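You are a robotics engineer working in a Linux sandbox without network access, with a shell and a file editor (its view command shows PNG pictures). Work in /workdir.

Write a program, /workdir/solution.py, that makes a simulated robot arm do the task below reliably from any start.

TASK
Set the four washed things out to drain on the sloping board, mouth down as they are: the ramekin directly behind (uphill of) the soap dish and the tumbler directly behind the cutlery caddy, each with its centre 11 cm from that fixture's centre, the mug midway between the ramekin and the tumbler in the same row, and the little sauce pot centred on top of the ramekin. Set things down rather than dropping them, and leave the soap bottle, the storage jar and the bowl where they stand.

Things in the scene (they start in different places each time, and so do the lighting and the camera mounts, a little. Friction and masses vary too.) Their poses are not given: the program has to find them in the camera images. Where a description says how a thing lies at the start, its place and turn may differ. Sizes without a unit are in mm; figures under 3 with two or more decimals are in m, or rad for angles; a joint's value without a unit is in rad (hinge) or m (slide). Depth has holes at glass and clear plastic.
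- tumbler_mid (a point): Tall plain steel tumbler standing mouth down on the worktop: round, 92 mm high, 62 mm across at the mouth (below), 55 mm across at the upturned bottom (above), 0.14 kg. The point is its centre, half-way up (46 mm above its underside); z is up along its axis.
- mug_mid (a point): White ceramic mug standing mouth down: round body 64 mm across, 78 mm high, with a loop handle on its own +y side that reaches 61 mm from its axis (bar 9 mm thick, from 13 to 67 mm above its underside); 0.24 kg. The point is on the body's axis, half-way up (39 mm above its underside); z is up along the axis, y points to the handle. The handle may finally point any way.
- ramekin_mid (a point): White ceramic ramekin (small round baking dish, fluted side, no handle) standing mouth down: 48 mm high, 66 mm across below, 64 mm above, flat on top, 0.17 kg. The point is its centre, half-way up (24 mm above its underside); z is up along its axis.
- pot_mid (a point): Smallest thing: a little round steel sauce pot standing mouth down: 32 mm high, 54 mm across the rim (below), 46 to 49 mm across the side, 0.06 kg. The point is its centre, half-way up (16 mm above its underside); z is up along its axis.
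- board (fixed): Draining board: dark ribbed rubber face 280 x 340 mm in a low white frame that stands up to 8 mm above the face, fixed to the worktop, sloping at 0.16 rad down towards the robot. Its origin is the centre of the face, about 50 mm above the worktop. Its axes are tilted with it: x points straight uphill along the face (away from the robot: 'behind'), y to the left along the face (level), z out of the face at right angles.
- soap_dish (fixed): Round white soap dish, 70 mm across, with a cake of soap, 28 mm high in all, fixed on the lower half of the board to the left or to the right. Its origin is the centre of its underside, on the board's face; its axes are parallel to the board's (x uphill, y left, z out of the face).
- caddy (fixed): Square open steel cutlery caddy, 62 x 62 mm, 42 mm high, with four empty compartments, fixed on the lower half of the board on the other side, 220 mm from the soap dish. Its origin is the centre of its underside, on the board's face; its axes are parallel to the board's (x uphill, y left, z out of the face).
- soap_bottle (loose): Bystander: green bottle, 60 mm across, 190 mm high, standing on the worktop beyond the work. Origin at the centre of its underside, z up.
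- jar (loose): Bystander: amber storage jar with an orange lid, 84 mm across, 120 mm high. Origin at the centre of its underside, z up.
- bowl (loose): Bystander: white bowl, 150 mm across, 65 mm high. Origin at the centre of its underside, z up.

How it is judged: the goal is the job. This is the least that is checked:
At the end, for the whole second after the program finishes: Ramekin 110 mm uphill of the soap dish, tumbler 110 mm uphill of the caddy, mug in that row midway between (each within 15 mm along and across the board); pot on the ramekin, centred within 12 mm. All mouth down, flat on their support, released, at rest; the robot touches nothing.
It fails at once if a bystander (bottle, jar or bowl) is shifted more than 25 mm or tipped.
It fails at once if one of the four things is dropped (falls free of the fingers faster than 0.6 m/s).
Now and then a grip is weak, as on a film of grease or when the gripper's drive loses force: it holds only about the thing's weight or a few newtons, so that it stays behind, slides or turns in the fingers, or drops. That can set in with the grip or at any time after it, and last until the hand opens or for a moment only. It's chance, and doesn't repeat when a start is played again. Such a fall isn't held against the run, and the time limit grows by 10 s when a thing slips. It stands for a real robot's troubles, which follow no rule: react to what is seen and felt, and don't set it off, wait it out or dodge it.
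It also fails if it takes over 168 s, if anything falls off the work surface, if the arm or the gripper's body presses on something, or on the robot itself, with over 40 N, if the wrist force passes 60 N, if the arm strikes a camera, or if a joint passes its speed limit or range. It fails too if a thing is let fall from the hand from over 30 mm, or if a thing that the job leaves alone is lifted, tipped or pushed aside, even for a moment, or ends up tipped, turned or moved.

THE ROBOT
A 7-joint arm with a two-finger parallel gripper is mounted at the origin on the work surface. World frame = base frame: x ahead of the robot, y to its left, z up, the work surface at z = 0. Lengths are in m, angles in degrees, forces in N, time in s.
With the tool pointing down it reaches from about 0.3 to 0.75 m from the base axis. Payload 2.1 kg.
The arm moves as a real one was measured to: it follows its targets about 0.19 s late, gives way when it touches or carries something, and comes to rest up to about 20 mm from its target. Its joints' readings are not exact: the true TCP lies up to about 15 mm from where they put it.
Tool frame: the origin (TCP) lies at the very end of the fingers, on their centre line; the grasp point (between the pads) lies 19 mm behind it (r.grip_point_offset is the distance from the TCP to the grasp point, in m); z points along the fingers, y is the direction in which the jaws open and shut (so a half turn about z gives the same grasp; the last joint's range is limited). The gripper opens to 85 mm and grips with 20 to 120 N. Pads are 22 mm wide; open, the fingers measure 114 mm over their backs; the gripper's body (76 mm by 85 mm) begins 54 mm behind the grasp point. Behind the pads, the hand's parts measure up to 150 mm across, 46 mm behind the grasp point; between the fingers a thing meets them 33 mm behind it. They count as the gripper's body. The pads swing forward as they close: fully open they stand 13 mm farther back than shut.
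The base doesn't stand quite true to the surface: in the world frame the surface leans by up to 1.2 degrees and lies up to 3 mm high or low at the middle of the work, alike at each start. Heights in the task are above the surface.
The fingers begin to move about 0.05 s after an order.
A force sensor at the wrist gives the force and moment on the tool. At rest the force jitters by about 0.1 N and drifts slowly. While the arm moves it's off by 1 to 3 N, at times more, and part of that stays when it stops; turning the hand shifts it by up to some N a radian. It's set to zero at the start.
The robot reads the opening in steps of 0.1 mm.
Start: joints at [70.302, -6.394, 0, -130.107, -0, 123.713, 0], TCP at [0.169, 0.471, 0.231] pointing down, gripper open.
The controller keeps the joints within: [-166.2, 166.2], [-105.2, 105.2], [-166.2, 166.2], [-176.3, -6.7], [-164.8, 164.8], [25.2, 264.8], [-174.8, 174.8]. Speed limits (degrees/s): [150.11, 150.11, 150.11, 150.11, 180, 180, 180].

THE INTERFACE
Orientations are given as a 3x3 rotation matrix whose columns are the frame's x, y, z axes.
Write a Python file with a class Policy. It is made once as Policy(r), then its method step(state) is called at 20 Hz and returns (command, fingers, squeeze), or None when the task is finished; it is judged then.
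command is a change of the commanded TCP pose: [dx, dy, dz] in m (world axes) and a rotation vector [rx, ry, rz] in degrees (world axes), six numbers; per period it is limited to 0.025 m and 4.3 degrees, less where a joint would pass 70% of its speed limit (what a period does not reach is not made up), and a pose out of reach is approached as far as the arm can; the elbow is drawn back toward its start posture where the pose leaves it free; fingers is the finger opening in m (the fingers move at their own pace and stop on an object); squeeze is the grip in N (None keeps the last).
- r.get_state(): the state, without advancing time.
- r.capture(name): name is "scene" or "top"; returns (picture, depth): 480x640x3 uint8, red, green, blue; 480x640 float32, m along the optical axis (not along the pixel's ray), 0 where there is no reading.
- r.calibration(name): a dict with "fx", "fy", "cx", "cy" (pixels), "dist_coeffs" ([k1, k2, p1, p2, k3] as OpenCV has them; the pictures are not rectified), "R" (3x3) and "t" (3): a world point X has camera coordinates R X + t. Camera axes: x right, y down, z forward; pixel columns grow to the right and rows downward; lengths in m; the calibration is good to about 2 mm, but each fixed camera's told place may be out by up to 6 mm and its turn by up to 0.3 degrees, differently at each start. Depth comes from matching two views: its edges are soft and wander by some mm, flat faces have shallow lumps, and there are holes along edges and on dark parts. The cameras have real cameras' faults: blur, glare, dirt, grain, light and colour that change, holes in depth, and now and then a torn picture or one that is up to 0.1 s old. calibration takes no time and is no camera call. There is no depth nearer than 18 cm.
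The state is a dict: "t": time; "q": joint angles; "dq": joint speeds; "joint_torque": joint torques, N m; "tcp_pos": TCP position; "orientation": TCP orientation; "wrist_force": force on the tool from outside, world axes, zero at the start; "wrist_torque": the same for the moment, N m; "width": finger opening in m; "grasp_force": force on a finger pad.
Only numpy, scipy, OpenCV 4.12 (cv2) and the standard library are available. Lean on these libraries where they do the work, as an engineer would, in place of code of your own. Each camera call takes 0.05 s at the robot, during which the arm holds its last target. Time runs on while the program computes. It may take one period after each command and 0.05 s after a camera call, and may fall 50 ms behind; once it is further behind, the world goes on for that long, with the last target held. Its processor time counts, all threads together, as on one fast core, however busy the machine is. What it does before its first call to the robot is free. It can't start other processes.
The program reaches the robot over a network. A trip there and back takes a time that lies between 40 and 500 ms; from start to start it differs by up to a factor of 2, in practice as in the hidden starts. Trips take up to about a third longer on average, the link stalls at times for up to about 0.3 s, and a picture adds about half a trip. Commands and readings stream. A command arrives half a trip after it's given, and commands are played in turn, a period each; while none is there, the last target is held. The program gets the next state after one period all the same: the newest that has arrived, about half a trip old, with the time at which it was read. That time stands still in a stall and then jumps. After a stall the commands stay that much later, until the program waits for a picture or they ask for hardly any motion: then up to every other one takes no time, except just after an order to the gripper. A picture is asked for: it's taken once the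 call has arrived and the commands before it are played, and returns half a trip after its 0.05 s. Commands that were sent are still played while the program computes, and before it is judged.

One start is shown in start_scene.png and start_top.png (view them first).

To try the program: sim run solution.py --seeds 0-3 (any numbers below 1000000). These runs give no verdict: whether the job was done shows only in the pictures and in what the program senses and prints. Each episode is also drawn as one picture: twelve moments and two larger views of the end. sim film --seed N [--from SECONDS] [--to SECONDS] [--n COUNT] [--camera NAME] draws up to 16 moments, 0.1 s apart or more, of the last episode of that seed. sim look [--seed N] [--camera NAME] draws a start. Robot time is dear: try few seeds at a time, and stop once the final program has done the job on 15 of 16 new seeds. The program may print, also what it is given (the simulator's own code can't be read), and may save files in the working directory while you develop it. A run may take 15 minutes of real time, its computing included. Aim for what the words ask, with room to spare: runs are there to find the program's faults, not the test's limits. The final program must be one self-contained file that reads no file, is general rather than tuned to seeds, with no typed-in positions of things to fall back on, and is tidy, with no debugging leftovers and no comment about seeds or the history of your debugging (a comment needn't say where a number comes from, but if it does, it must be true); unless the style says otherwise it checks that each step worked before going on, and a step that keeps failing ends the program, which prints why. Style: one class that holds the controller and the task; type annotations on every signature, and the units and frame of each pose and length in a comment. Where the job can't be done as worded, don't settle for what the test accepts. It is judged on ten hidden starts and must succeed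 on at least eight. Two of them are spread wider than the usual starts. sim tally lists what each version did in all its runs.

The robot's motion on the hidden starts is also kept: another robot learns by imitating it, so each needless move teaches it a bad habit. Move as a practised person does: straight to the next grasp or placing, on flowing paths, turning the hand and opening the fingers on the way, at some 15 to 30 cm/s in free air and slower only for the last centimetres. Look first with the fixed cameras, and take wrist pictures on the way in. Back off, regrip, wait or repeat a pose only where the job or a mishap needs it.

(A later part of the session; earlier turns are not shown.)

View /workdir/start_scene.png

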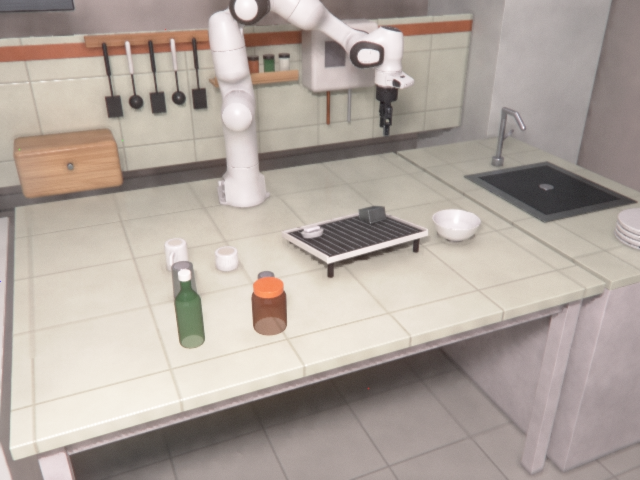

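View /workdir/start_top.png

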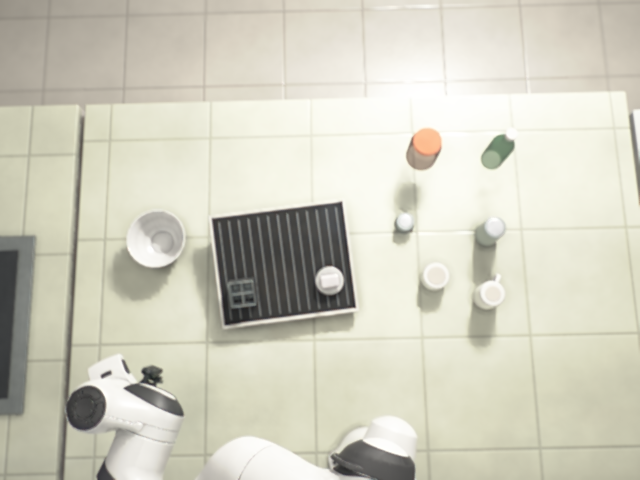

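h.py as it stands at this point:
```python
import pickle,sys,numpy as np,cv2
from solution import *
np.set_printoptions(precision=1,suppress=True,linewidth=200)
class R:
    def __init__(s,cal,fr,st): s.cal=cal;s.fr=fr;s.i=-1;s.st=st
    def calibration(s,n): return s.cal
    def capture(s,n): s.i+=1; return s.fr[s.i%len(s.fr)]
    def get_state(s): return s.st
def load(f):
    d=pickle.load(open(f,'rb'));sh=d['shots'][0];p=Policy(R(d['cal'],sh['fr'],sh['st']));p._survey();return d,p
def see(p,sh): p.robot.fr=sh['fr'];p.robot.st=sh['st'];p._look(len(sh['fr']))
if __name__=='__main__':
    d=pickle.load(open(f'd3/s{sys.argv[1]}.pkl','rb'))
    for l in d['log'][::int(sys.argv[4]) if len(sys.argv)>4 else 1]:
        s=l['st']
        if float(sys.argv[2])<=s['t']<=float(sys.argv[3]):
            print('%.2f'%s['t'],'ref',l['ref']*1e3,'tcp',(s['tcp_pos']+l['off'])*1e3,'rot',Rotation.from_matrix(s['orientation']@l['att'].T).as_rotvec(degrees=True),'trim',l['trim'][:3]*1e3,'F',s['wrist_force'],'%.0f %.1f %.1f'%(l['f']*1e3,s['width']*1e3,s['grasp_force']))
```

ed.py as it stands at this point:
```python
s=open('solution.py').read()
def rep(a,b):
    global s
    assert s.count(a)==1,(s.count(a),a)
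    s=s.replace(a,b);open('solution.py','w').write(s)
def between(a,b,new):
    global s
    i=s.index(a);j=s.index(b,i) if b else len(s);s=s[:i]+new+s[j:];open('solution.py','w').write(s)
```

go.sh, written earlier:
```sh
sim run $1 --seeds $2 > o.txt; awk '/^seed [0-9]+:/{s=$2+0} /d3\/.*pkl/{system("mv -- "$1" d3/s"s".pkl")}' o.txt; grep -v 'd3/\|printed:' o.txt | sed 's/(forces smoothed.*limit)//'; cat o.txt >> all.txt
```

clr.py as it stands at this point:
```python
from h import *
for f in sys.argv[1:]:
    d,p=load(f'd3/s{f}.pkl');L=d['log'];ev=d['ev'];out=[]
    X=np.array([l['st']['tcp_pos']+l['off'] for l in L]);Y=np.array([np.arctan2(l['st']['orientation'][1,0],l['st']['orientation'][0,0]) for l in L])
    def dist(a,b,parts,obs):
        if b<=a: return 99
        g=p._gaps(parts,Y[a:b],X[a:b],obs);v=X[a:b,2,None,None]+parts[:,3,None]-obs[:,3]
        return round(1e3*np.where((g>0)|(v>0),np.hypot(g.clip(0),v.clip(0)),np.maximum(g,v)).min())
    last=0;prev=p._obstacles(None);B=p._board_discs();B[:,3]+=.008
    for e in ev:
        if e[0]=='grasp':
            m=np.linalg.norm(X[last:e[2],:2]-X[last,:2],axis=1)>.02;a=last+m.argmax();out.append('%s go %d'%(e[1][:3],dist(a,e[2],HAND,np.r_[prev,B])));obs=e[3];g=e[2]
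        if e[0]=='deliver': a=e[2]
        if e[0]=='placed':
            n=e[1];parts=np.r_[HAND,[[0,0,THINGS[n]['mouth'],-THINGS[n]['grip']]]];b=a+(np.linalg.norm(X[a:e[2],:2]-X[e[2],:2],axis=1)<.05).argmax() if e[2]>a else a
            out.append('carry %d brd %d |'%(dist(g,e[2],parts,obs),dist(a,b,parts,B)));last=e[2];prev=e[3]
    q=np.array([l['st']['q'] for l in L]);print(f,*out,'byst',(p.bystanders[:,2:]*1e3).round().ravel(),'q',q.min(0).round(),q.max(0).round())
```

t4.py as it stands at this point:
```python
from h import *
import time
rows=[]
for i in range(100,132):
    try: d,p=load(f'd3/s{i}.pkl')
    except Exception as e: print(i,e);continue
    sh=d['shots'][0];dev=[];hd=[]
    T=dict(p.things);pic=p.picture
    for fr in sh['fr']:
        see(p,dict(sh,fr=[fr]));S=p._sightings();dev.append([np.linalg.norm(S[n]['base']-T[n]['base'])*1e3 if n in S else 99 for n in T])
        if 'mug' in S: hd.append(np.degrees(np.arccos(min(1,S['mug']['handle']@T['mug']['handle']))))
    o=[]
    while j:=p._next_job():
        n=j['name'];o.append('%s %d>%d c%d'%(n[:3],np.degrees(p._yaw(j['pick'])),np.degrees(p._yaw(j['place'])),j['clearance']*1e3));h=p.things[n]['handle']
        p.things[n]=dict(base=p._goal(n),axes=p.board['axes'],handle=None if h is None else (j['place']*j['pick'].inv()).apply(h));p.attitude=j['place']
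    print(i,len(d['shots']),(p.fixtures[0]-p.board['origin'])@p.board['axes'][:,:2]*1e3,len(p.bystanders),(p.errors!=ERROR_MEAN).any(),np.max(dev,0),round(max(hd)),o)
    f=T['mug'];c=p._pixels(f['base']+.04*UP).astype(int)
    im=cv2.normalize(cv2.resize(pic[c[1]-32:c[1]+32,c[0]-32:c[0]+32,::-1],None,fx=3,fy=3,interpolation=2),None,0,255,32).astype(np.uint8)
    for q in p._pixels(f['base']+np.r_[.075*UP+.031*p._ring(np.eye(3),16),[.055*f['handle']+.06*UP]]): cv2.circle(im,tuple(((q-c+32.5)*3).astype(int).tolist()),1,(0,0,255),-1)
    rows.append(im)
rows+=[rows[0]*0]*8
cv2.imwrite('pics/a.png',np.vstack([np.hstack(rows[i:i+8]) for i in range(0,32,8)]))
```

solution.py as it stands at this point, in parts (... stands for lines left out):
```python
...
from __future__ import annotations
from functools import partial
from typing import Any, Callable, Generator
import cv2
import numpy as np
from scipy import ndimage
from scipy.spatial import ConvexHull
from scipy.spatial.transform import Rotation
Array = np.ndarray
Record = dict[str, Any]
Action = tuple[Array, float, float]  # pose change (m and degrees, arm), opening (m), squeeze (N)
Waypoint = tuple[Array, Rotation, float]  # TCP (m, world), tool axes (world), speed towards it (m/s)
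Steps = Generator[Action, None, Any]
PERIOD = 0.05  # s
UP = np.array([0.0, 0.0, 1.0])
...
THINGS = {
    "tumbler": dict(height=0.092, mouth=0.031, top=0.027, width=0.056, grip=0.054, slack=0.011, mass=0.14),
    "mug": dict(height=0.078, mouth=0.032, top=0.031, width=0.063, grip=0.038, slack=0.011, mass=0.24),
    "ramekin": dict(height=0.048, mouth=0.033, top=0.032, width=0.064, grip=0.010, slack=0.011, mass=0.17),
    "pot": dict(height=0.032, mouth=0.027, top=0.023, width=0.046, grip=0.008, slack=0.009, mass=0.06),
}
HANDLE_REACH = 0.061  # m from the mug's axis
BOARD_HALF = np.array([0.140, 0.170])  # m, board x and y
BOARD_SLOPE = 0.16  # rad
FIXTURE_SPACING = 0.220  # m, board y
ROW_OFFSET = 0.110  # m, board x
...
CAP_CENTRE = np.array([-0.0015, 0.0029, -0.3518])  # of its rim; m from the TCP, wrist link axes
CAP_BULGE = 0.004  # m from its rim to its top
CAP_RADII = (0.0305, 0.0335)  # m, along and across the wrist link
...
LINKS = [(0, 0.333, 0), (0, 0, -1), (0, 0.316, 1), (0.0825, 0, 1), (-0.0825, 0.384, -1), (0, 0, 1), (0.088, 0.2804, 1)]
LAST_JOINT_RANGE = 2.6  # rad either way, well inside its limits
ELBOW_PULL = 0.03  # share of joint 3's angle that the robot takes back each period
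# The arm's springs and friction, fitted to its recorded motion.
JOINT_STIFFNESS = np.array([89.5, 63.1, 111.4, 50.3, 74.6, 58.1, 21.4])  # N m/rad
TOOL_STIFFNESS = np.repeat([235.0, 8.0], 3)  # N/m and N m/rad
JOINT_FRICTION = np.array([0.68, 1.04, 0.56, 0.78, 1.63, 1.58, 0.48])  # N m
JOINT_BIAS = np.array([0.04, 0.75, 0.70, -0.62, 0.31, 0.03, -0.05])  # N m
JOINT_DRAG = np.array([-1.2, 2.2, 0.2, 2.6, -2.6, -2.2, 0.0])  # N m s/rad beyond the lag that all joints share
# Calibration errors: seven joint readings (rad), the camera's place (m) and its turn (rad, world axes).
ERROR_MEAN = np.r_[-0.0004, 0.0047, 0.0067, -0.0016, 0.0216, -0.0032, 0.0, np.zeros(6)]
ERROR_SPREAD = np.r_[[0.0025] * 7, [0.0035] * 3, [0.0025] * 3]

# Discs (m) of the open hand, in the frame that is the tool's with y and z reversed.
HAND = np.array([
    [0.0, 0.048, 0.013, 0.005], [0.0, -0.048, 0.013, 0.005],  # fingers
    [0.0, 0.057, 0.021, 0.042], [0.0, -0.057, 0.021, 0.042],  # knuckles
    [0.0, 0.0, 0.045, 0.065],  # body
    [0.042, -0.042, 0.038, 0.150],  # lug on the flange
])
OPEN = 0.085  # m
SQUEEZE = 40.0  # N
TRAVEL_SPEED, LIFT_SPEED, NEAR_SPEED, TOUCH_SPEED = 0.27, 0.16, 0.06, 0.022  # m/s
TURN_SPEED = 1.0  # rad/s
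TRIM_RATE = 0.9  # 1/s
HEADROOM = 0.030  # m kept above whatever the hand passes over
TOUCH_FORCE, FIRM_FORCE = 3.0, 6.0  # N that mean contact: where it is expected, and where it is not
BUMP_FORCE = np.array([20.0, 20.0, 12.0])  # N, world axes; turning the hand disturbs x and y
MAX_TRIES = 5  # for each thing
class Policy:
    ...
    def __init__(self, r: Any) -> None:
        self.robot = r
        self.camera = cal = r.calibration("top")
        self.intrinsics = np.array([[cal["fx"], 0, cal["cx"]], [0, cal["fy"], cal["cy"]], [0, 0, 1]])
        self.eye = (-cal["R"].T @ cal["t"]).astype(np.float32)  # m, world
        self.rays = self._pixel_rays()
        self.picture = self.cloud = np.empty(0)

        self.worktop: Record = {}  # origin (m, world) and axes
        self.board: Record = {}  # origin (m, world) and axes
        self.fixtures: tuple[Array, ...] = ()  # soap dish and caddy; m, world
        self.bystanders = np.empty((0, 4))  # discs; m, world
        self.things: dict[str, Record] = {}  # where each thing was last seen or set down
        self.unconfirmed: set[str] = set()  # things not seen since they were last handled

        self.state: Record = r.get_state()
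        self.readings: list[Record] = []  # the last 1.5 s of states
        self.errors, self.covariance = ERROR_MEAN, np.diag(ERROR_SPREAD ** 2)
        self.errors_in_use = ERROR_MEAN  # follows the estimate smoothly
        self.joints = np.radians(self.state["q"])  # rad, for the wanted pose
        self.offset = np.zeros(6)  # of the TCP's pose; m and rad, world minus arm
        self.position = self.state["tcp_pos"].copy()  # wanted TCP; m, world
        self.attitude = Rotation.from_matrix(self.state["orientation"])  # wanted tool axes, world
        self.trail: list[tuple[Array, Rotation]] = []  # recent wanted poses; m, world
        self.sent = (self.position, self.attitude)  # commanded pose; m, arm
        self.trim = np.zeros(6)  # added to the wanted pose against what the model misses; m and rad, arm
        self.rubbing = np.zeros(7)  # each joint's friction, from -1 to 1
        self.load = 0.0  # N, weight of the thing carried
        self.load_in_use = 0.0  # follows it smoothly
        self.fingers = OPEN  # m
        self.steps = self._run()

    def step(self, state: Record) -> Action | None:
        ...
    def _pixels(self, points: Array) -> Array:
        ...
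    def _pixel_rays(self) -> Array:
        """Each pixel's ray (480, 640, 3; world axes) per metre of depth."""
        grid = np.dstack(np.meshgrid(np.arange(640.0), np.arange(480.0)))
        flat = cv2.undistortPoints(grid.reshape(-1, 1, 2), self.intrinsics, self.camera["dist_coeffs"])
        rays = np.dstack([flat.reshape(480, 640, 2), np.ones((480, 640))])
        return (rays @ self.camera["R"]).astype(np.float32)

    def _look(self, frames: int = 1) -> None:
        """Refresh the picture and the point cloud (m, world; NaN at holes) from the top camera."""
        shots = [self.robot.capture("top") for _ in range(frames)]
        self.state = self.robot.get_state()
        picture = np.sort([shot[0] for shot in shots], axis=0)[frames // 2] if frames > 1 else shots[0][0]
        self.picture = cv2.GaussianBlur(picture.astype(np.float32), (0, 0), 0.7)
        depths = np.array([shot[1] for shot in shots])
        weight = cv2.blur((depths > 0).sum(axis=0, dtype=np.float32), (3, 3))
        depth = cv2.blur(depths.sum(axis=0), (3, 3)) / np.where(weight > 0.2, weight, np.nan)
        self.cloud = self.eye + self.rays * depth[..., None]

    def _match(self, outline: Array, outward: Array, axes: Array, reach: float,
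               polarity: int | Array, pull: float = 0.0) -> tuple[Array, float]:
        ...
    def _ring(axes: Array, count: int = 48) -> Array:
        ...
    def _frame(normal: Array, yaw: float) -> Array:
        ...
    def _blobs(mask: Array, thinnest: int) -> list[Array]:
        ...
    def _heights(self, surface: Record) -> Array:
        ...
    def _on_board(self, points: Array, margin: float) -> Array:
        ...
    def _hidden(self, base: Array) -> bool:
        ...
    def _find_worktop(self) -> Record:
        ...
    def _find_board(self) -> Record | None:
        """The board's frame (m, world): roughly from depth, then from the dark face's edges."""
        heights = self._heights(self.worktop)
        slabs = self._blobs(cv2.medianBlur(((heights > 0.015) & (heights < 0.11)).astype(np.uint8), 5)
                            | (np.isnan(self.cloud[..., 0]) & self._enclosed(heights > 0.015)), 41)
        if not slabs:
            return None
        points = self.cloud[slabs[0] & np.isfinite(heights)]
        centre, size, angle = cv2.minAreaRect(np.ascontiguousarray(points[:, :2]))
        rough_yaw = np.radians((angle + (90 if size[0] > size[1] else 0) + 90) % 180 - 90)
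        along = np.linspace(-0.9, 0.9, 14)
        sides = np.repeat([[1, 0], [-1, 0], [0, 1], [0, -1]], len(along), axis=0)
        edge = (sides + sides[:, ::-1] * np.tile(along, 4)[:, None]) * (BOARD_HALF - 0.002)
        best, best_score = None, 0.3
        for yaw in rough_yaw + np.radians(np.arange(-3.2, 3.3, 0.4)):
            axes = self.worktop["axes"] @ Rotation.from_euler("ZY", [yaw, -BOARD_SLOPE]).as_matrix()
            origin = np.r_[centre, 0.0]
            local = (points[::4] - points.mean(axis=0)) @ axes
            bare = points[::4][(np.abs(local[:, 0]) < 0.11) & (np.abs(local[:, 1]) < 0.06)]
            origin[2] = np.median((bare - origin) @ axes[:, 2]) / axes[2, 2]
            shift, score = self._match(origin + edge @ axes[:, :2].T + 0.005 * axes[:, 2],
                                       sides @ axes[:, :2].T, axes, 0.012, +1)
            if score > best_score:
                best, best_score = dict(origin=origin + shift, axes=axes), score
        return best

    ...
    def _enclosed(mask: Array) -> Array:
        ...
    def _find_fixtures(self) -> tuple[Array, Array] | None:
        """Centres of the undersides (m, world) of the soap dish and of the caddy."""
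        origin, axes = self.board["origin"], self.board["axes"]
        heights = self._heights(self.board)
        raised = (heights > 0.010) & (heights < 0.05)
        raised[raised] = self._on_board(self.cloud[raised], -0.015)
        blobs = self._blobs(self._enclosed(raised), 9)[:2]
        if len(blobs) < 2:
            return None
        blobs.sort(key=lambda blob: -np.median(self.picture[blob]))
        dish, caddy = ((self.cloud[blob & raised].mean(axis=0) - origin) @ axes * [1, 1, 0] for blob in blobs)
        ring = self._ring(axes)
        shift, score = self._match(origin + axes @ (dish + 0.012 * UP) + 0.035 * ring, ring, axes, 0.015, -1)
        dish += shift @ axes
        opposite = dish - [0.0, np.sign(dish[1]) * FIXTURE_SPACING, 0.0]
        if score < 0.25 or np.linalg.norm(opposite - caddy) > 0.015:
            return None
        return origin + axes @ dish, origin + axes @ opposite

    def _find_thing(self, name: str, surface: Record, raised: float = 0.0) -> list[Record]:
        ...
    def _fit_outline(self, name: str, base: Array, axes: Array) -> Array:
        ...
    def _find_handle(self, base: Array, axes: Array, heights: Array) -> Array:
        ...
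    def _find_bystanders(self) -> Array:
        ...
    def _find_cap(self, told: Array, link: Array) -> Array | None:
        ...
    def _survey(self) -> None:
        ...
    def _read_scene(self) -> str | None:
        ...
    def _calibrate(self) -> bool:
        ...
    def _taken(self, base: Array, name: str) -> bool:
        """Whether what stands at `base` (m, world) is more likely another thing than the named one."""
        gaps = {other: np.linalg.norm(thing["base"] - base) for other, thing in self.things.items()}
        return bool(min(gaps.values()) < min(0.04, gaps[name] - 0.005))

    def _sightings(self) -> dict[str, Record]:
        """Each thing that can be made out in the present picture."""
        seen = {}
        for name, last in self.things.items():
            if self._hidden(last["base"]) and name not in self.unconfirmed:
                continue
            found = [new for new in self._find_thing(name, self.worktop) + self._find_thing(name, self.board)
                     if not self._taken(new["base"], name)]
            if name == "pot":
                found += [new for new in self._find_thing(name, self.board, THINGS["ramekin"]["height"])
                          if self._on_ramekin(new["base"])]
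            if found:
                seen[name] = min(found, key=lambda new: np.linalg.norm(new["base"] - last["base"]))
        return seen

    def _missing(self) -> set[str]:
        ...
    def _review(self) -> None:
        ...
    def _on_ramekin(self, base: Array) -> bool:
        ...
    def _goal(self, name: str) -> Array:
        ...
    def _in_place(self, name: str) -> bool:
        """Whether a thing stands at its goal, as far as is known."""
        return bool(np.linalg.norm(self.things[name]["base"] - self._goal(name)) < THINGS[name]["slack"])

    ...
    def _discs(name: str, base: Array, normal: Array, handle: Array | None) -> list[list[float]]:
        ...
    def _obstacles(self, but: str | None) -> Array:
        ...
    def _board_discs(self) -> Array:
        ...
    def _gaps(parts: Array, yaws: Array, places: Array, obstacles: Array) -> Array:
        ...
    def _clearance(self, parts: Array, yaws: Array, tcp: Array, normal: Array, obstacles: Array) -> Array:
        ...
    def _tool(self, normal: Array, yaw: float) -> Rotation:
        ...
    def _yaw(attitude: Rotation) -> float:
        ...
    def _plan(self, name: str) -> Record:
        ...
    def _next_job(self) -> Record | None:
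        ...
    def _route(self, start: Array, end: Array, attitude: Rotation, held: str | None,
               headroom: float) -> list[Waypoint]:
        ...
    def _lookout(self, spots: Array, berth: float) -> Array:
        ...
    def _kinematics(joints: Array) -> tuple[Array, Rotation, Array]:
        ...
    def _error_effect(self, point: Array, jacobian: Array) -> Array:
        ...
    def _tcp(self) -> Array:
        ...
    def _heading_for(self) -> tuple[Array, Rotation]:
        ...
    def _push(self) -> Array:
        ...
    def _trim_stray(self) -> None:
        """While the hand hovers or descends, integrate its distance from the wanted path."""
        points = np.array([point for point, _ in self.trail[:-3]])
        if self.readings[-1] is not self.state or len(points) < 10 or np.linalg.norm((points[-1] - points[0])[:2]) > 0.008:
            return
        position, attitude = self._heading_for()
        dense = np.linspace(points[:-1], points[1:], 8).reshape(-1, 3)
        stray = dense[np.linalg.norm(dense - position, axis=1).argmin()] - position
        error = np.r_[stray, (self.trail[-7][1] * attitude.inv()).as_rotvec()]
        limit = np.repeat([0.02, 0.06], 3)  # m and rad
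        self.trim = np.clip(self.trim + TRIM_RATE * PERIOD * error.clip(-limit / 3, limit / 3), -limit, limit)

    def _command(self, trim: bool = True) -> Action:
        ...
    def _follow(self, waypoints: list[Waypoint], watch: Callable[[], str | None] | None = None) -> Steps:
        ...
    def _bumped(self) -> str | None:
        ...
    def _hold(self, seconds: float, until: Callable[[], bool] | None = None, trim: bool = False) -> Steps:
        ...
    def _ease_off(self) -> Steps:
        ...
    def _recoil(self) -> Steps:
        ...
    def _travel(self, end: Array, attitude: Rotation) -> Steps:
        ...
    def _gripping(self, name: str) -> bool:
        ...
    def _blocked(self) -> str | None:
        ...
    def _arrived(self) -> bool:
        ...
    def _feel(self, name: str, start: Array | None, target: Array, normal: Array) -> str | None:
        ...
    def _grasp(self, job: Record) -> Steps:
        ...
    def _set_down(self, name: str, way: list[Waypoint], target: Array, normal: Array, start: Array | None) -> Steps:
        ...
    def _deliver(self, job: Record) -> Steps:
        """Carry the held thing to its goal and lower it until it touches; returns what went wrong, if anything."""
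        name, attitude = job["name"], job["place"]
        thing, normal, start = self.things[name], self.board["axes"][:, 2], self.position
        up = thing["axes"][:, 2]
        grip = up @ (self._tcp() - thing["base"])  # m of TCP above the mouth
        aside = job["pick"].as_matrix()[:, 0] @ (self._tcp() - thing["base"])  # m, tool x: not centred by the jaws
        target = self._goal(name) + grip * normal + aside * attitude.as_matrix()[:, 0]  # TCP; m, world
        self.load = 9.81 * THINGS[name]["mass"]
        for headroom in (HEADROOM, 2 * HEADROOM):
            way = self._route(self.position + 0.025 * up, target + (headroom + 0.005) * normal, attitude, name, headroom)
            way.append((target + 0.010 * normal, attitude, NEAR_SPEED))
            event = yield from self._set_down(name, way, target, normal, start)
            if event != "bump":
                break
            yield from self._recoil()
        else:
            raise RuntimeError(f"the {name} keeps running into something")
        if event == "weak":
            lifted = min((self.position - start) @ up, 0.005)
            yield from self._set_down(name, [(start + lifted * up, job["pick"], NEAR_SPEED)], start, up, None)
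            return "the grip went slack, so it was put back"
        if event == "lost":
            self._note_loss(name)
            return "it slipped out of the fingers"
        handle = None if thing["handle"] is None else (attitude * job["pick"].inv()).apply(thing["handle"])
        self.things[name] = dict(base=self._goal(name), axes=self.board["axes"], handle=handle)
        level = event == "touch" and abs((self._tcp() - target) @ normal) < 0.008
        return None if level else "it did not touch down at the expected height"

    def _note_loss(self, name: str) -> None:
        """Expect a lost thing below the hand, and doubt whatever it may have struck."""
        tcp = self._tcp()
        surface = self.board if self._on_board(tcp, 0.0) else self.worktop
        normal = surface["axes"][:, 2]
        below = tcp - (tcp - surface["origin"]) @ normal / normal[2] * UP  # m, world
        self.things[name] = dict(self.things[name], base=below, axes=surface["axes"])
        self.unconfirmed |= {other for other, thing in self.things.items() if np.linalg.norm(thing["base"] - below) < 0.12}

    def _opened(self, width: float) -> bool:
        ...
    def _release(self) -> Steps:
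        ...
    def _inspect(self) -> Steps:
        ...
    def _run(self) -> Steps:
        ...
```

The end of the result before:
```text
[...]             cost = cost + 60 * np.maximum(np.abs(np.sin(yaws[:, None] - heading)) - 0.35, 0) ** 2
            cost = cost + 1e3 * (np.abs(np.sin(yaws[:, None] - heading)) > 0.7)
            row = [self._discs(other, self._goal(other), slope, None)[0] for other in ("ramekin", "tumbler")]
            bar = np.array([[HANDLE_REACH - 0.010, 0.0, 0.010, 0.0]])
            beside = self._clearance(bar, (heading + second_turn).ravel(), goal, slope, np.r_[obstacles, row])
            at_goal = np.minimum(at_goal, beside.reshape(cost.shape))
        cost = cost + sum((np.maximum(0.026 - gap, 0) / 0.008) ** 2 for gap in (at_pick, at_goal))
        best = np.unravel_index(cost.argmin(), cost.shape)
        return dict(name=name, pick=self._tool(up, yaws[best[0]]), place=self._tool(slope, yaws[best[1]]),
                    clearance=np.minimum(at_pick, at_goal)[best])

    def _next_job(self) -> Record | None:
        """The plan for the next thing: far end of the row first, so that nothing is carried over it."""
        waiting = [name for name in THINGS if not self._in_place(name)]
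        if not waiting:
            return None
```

```bash
cd /workdir; cat > t6.py <<'E'
from h import *
np.set_printoptions(precision=2)
A=[];Y=[];
for f in sys.argv[1:]:
    d,p=load(f'd3/s{f}.pkl');L=d['log'];X=np.array([l['st']['tcp_pos']+l['off'] for l in L]);Rf=np.array([l['ref'] for l in L]);o=[]
    for e in d['ev']:
        if e[0] in('deliver','placed'):
            a=e[2];ref=np.linspace(Rf[a:a+40],Rf[a+1:a+41],10).transpose(1,0,2).reshape(-1,3);u=Rf[a]*[1,1,0];u/=np.linalg.norm(u);w=[]
            for k in range(a+8,a+32):
                j=np.linalg.norm(ref-X[k],axis=1).argmin()
                if np.linalg.norm((ref[j]-Rf[a])[:2])<.02: w.append([(X[k]-ref[j])@u,(X[k]-ref[j])@np.cross(UP,u)])
            w=np.array(w)*1e3;o.append('%s%s %.0f,%.0f'%(e[0][0],e[1][0],*w[np.abs(w).argmax(0),[0,1]]))
    print(f,o)
E
python3 t6.py 3 5 6 7 8 9 10 110 111 114 129
python3 - <<'E'
from h import *
import solution,h
src=open('solution.py').read().replace("best, best_score = dict(origin=origin + shift, axes=axes), score","best, best_score = dict(origin=origin + shift, axes=axes,d=[np.degrees(yaw-rough_yaw),*(shift@axes[:,:2]*1e3),score*100]), score").replace("        if score < 0.25 or","        self.dd=[score*100,np.linalg.norm(opposite - caddy)*1e3]\n        if score < 0.25 or")
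exec(src,solution.__dict__);h.Policy=solution.Policy
a=np.array([(lambda p:p.board['d']+p.dd)(load(f'd3/s{i}.pkl')[1]) for i in [*range(11),*range(100,125),*range(126,132)]]);print(a.min(0),a.max(0),a.mean(0))
E
```

```text
3 ['dt 6,2', 'pt 5,-2', 'dm 7,2', 'pm 6,-2', 'dr 3,4', 'pr 6,-4', 'dp 5,2', 'pp 4,1']
5 ['dr 7,2', 'pr 6,-2', 'dp 5,3', 'pp 5,-2', 'dm 7,1', 'pm 6,-2', 'dt 5,2', 'pt 5,-2']
6 ['dr 7,2', 'pr 5,-4', 'dp 5,3', 'pp 6,-2', 'dm 5,-3', 'pm 6,-2', 'dt 3,3', 'pt 3,-2']
7 ['dt 4,4', 'pt 4,-3', 'dm 6,2', 'pm 6,-2', 'dr 5,2', 'pr 6,-1', 'dp 8,2', 'pp 2,-1']
8 ['dr 5,2', 'pr 7,-2', 'dp 8,2', 'pp 5,-3', 'dm 5,2', 'pm 6,-3', 'dt 5,2', 'pt 4,-1']
9 ['dr 7,2', 'pr 6,-2', 'dp 3,2', 'pp 4,-3', 'dm 3,4', 'pm 6,-3', 'dt 5,2', 'pt 4,-2']
10 ['dt 5,3', 'pt 6,-3', 'dm 5,2', 'pm 6,-1', 'dr 5,2', 'pr 7,1', 'dp 7,2', 'pp 4,-2']
110 ['dm 8,3', 'pm 6,-2', 'dt 5,1', 'pt 6,3', 'dr 8,1', 'pr 8,-2', 'dp 6,3', 'pp 2,2']
111 ['dt 6,2', 'pt 7,-2', 'dr 9,3', 'pr 7,-2', 'dp 7,5', 'pp 5,-2', 'dm 8,3', 'pm 3,-2']
114 ['dr 5,2', 'pr 6,-3', 'dm 1,4', 'pm 7,-2', 'dt 6,3', 'pt 4,-2', 'dp 5,1', 'pp 3,2']
129 ['dt 5,2', 'pt 5,-3', 'dm 4,3', 'pm 4,-3', 'dr 6,3', 'pr 6,3', 'dp 6,-1', 'pp 5,-4']
[ -1.6 -12.   -8.2  60.   46.8   0.6] [ 0.8 -5.2  3.8 77.4 76.7 13.7] [-0.  -8.7 -3.  70.2 67.9  4.3]
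```

```bash
cd /workdir; python3 - <<'E'
from h import *
np.set_printoptions(precision=2)
A=[];Y=[];V=[]
for f in (3,5,6,7,8,9,10,110,111,114,129):
    d,p=load(f'd3/s{f}.pkl');L=d['log'];X=np.array([l['st']['tcp_pos']+l['off'] for l in L]);Rf=np.array([l['ref'] for l in L])
    for k in range(20,len(L)-1):
        s=L[k]['st'];J=p._kinematics(np.radians(s['q']))[2];dq=np.radians(s['dq']);v=J[:3]@dq;seg=Rf[k-15:k-5];t=seg[-1]-seg[0]
        if np.linalg.norm(v)<.04 or np.linalg.norm(t)<.015: continue
        t/=np.linalg.norm(t);P=np.eye(3)-np.outer(t,t)
        if np.abs((seg-seg[0])@P).max()>.0015: continue
        C=J@np.linalg.inv(np.diag(JOINT_STIFFNESS)+J.T*TOOL_STIFFNESS@J);w=1 if abs(t[2])>.8 else .3
        A.append(w*P@C[:3]*dq);Y.append(w*P@(seg.mean(0)+L[k-10]['trim'][:3]-X[k]));V.append([t[2]]*3)
A=np.vstack(A);Y=np.concatenate(Y);V=np.concatenate(V)
for lam in(3e-5,1e-4,3e-4):
    x=np.linalg.solve(A.T@A+lam*np.eye(7),A.T@Y);r=Y-A@x
    print(JOINT_DRAG+x,[np.sqrt([np.mean(Y[m]**2),np.mean(r[m]**2)])*1e3 for m in(V>.8,V<-.8,abs(V)<.8)])
E
```

```text
[-2.34  5.12  1.05  4.8  -2.42  3.06 -0.58] [array([1.99, 1.09]), array([1.36, 0.81]), array([0.79, 0.63])]
[-2.11  4.08  0.51  3.85 -2.49  0.98 -0.42] [array([1.99, 1.38]), array([1.36, 1.  ]), array([0.79, 0.66])]
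[-1.67  3.15  0.32  3.16 -2.54 -0.7  -0.22] [array([1.99, 1.68]), array([1.36, 1.18]), array([0.79, 0.71])]
```

```bash
cd /workdir; python3 - <<'E'
from ed import *
rep("[-1.2, 2.2, 0.2, 2.6, -2.6, -2.2, 0.0]","[-2.3, 5.1, 1.0, 4.8, -2.4, 3.0, -0.5]")
between("        slabs = self._blobs(","        if not slabs",'''        solid = cv2.medianBlur(((heights > 0.015) & (heights < 0.11)).astype(np.uint8), 5)
        holes = np.isnan(self.cloud[..., 0]) & self._enclosed(heights > 0.015)
        slabs = self._blobs(solid | holes, 41)
''')
rep("axes, 0.012, +1)","axes, 0.020, +1)")
rep("opposite - caddy) > 0.015","opposite - caddy) > 0.03")
rep("def _look(self, frames: int = 1)","def _look(self, frames: int)")
rep("[frames // 2] if frames > 1 else shots[0][0]","[frames // 2]  # the median drops a torn frame")
rep('''        return bool(np.linalg.norm(self.things[name]["base"] - self._goal(name)) < THINGS[name]["slack"])''','''        covered = name == "ramekin" and self._on_ramekin(self.things["pot"]["base"])  # and so seen less well
        slack = THINGS[name]["slack"] + (0.003 if covered else 0.0)  # m
        return bool(np.linalg.norm(self.things[name]["base"] - self._goal(name)) < slack)''')
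rep('''        if self.readings[-1] is not self.state or len(points) < 10 or np''','''        stale = self.readings[-1] is not self.state
        if stale or len(points) < 10 or np''')
rep('''            way = self._route(self.position + 0.025 * up, target + (headroom + 0.005) * normal, attitude, name, headroom)
''','''            above = target + (headroom + 0.005) * normal
            way = self._route(self.position + 0.025 * up, above, attitude, name, headroom)
''')
rep('''self.things.items() if np.linalg.norm(thing["base"] - below) < 0.12}''','''self.things.items()
                             if np.linalg.norm(thing["base"] - below) < 0.12}''')
rep('self.board: Record = {}','self.board: Record | None = None');rep('self.fixtures: tuple[Array, ...] = ()','self.fixtures: tuple[Array, Array] | None = None')
rep("np.diag(ERROR_SPREAD ** 2)\n","np.diag(ERROR_SPREAD ** 2)  # estimated calibration errors\n")
E
awk 'length>120' solution.py; python3 t4.py | cut -c1-60 | head -32 | awk '{print $1,$2,$0~/True/}' | tr '\n' ';'; echo; cat solution.py dbg.py > dev.py; bash go.sh dev.py 122; python3 t6.py 122; python3 clr.py 122
```

```text
100 1 1;101 12 1;102 1 1;103 1 1;104 1 1;105 1 1;106 1 1;107 1 1;108 1 1;109 1 1;110 6 1;111 6 1;112 1 1;113 1 1;114 6 1;115 1 1;116 1 1;117 1 1;118 1 1;119 1 1;120 1 1;121 1 1;122 1 1;123 1 1;124 1 1;125 [Errno 0;126 1 1;127 1 1;128 1 1;129 7 1;130 1 1;131 1 1;
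seed 122: ran (48.61 s, 0.42 s of it while the program computed)
  peaks : {'wrist_N': 19.34, 'joint_speed': 0.31}
    7.6 grasp ramekin None [ 584.8 -330.5    2.3] yaw 115>115 clr 26 err [ 0.9 -0.4  0.9] w 63.5
    12.3   place ramekin None [ 0.6 -1.4 -2. ] w 63.5
    18.5 grasp pot None [ 652.9 -185.4    0.1] yaw 45>45 clr 18 err [ 1.  -0.   2.6] w 45.9
    23.2   place pot None [ 1.7  0.9 -1.5] w 45.9
    30.0 grasp mug None [ 457.4 -451.9    5.5] yaw 70>85 clr 26 err [ 0.6 -0.2  0.8] w 63.0
    35.4   place mug None [ 0.9 -1.8 -1.9] w 63.1
    41.7 grasp tumbler None [ 393.8 -308.4    5.9] yaw 75>70 clr 34 err [1.6 1.  1.3] w 55.6
    45.0   place tumbler it did not touch down at the expected height [ 1.8  5.  23.4] w 53.1
    tumbler: it did not touch down at the expected height
    All four things are in place.
    END {'tumbler': [-1.2, 0.8], 'mug': [-2.0, -4.1], 'ramekin': [-2.1, -4.9], 'pot': [-2.2, 1.1]} cal [-0.9  0.3 -0.5  0.2  0.2 -0.  -0.  -2.9 -1.6  1.2  0.2  3.  -0.9]
seed 122 drawn, picture: /workdir/pics/film_66_122.png
1 run
122 ram go 26 carry 27 brd 24 | pot go 20 carry 1 brd 54 | mug go 27 carry 38 brd 60 | tum go 29 carry 16 brd 40 | byst [ 81.  54.  33.  14.  44. 119.  33.  79.  21. 190.  33. 150.] q [ -39.  -19.  -33. -151.  -14.  124. -151.] [ 70.  42.  14. -89.  11. 148.   0.]
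Traceback (most recent call last):
  File "/workdir/t6.py", line 8, in <module>
    a=e[2];ref=np.linspace(Rf[a:a+40],Rf[a+1:a+41],10).transpose(1,0,2).reshape(-1,3);u=Rf[a]*[1,1,0];u/=np.linalg.norm(u);w=[]
               ~~~~~~~~~~~^^^^^^^^^^^^^^^^^^^^^^^^^^^^
ValueError: operands could not be broadcast together with shapes (39,3) (40,3)
```

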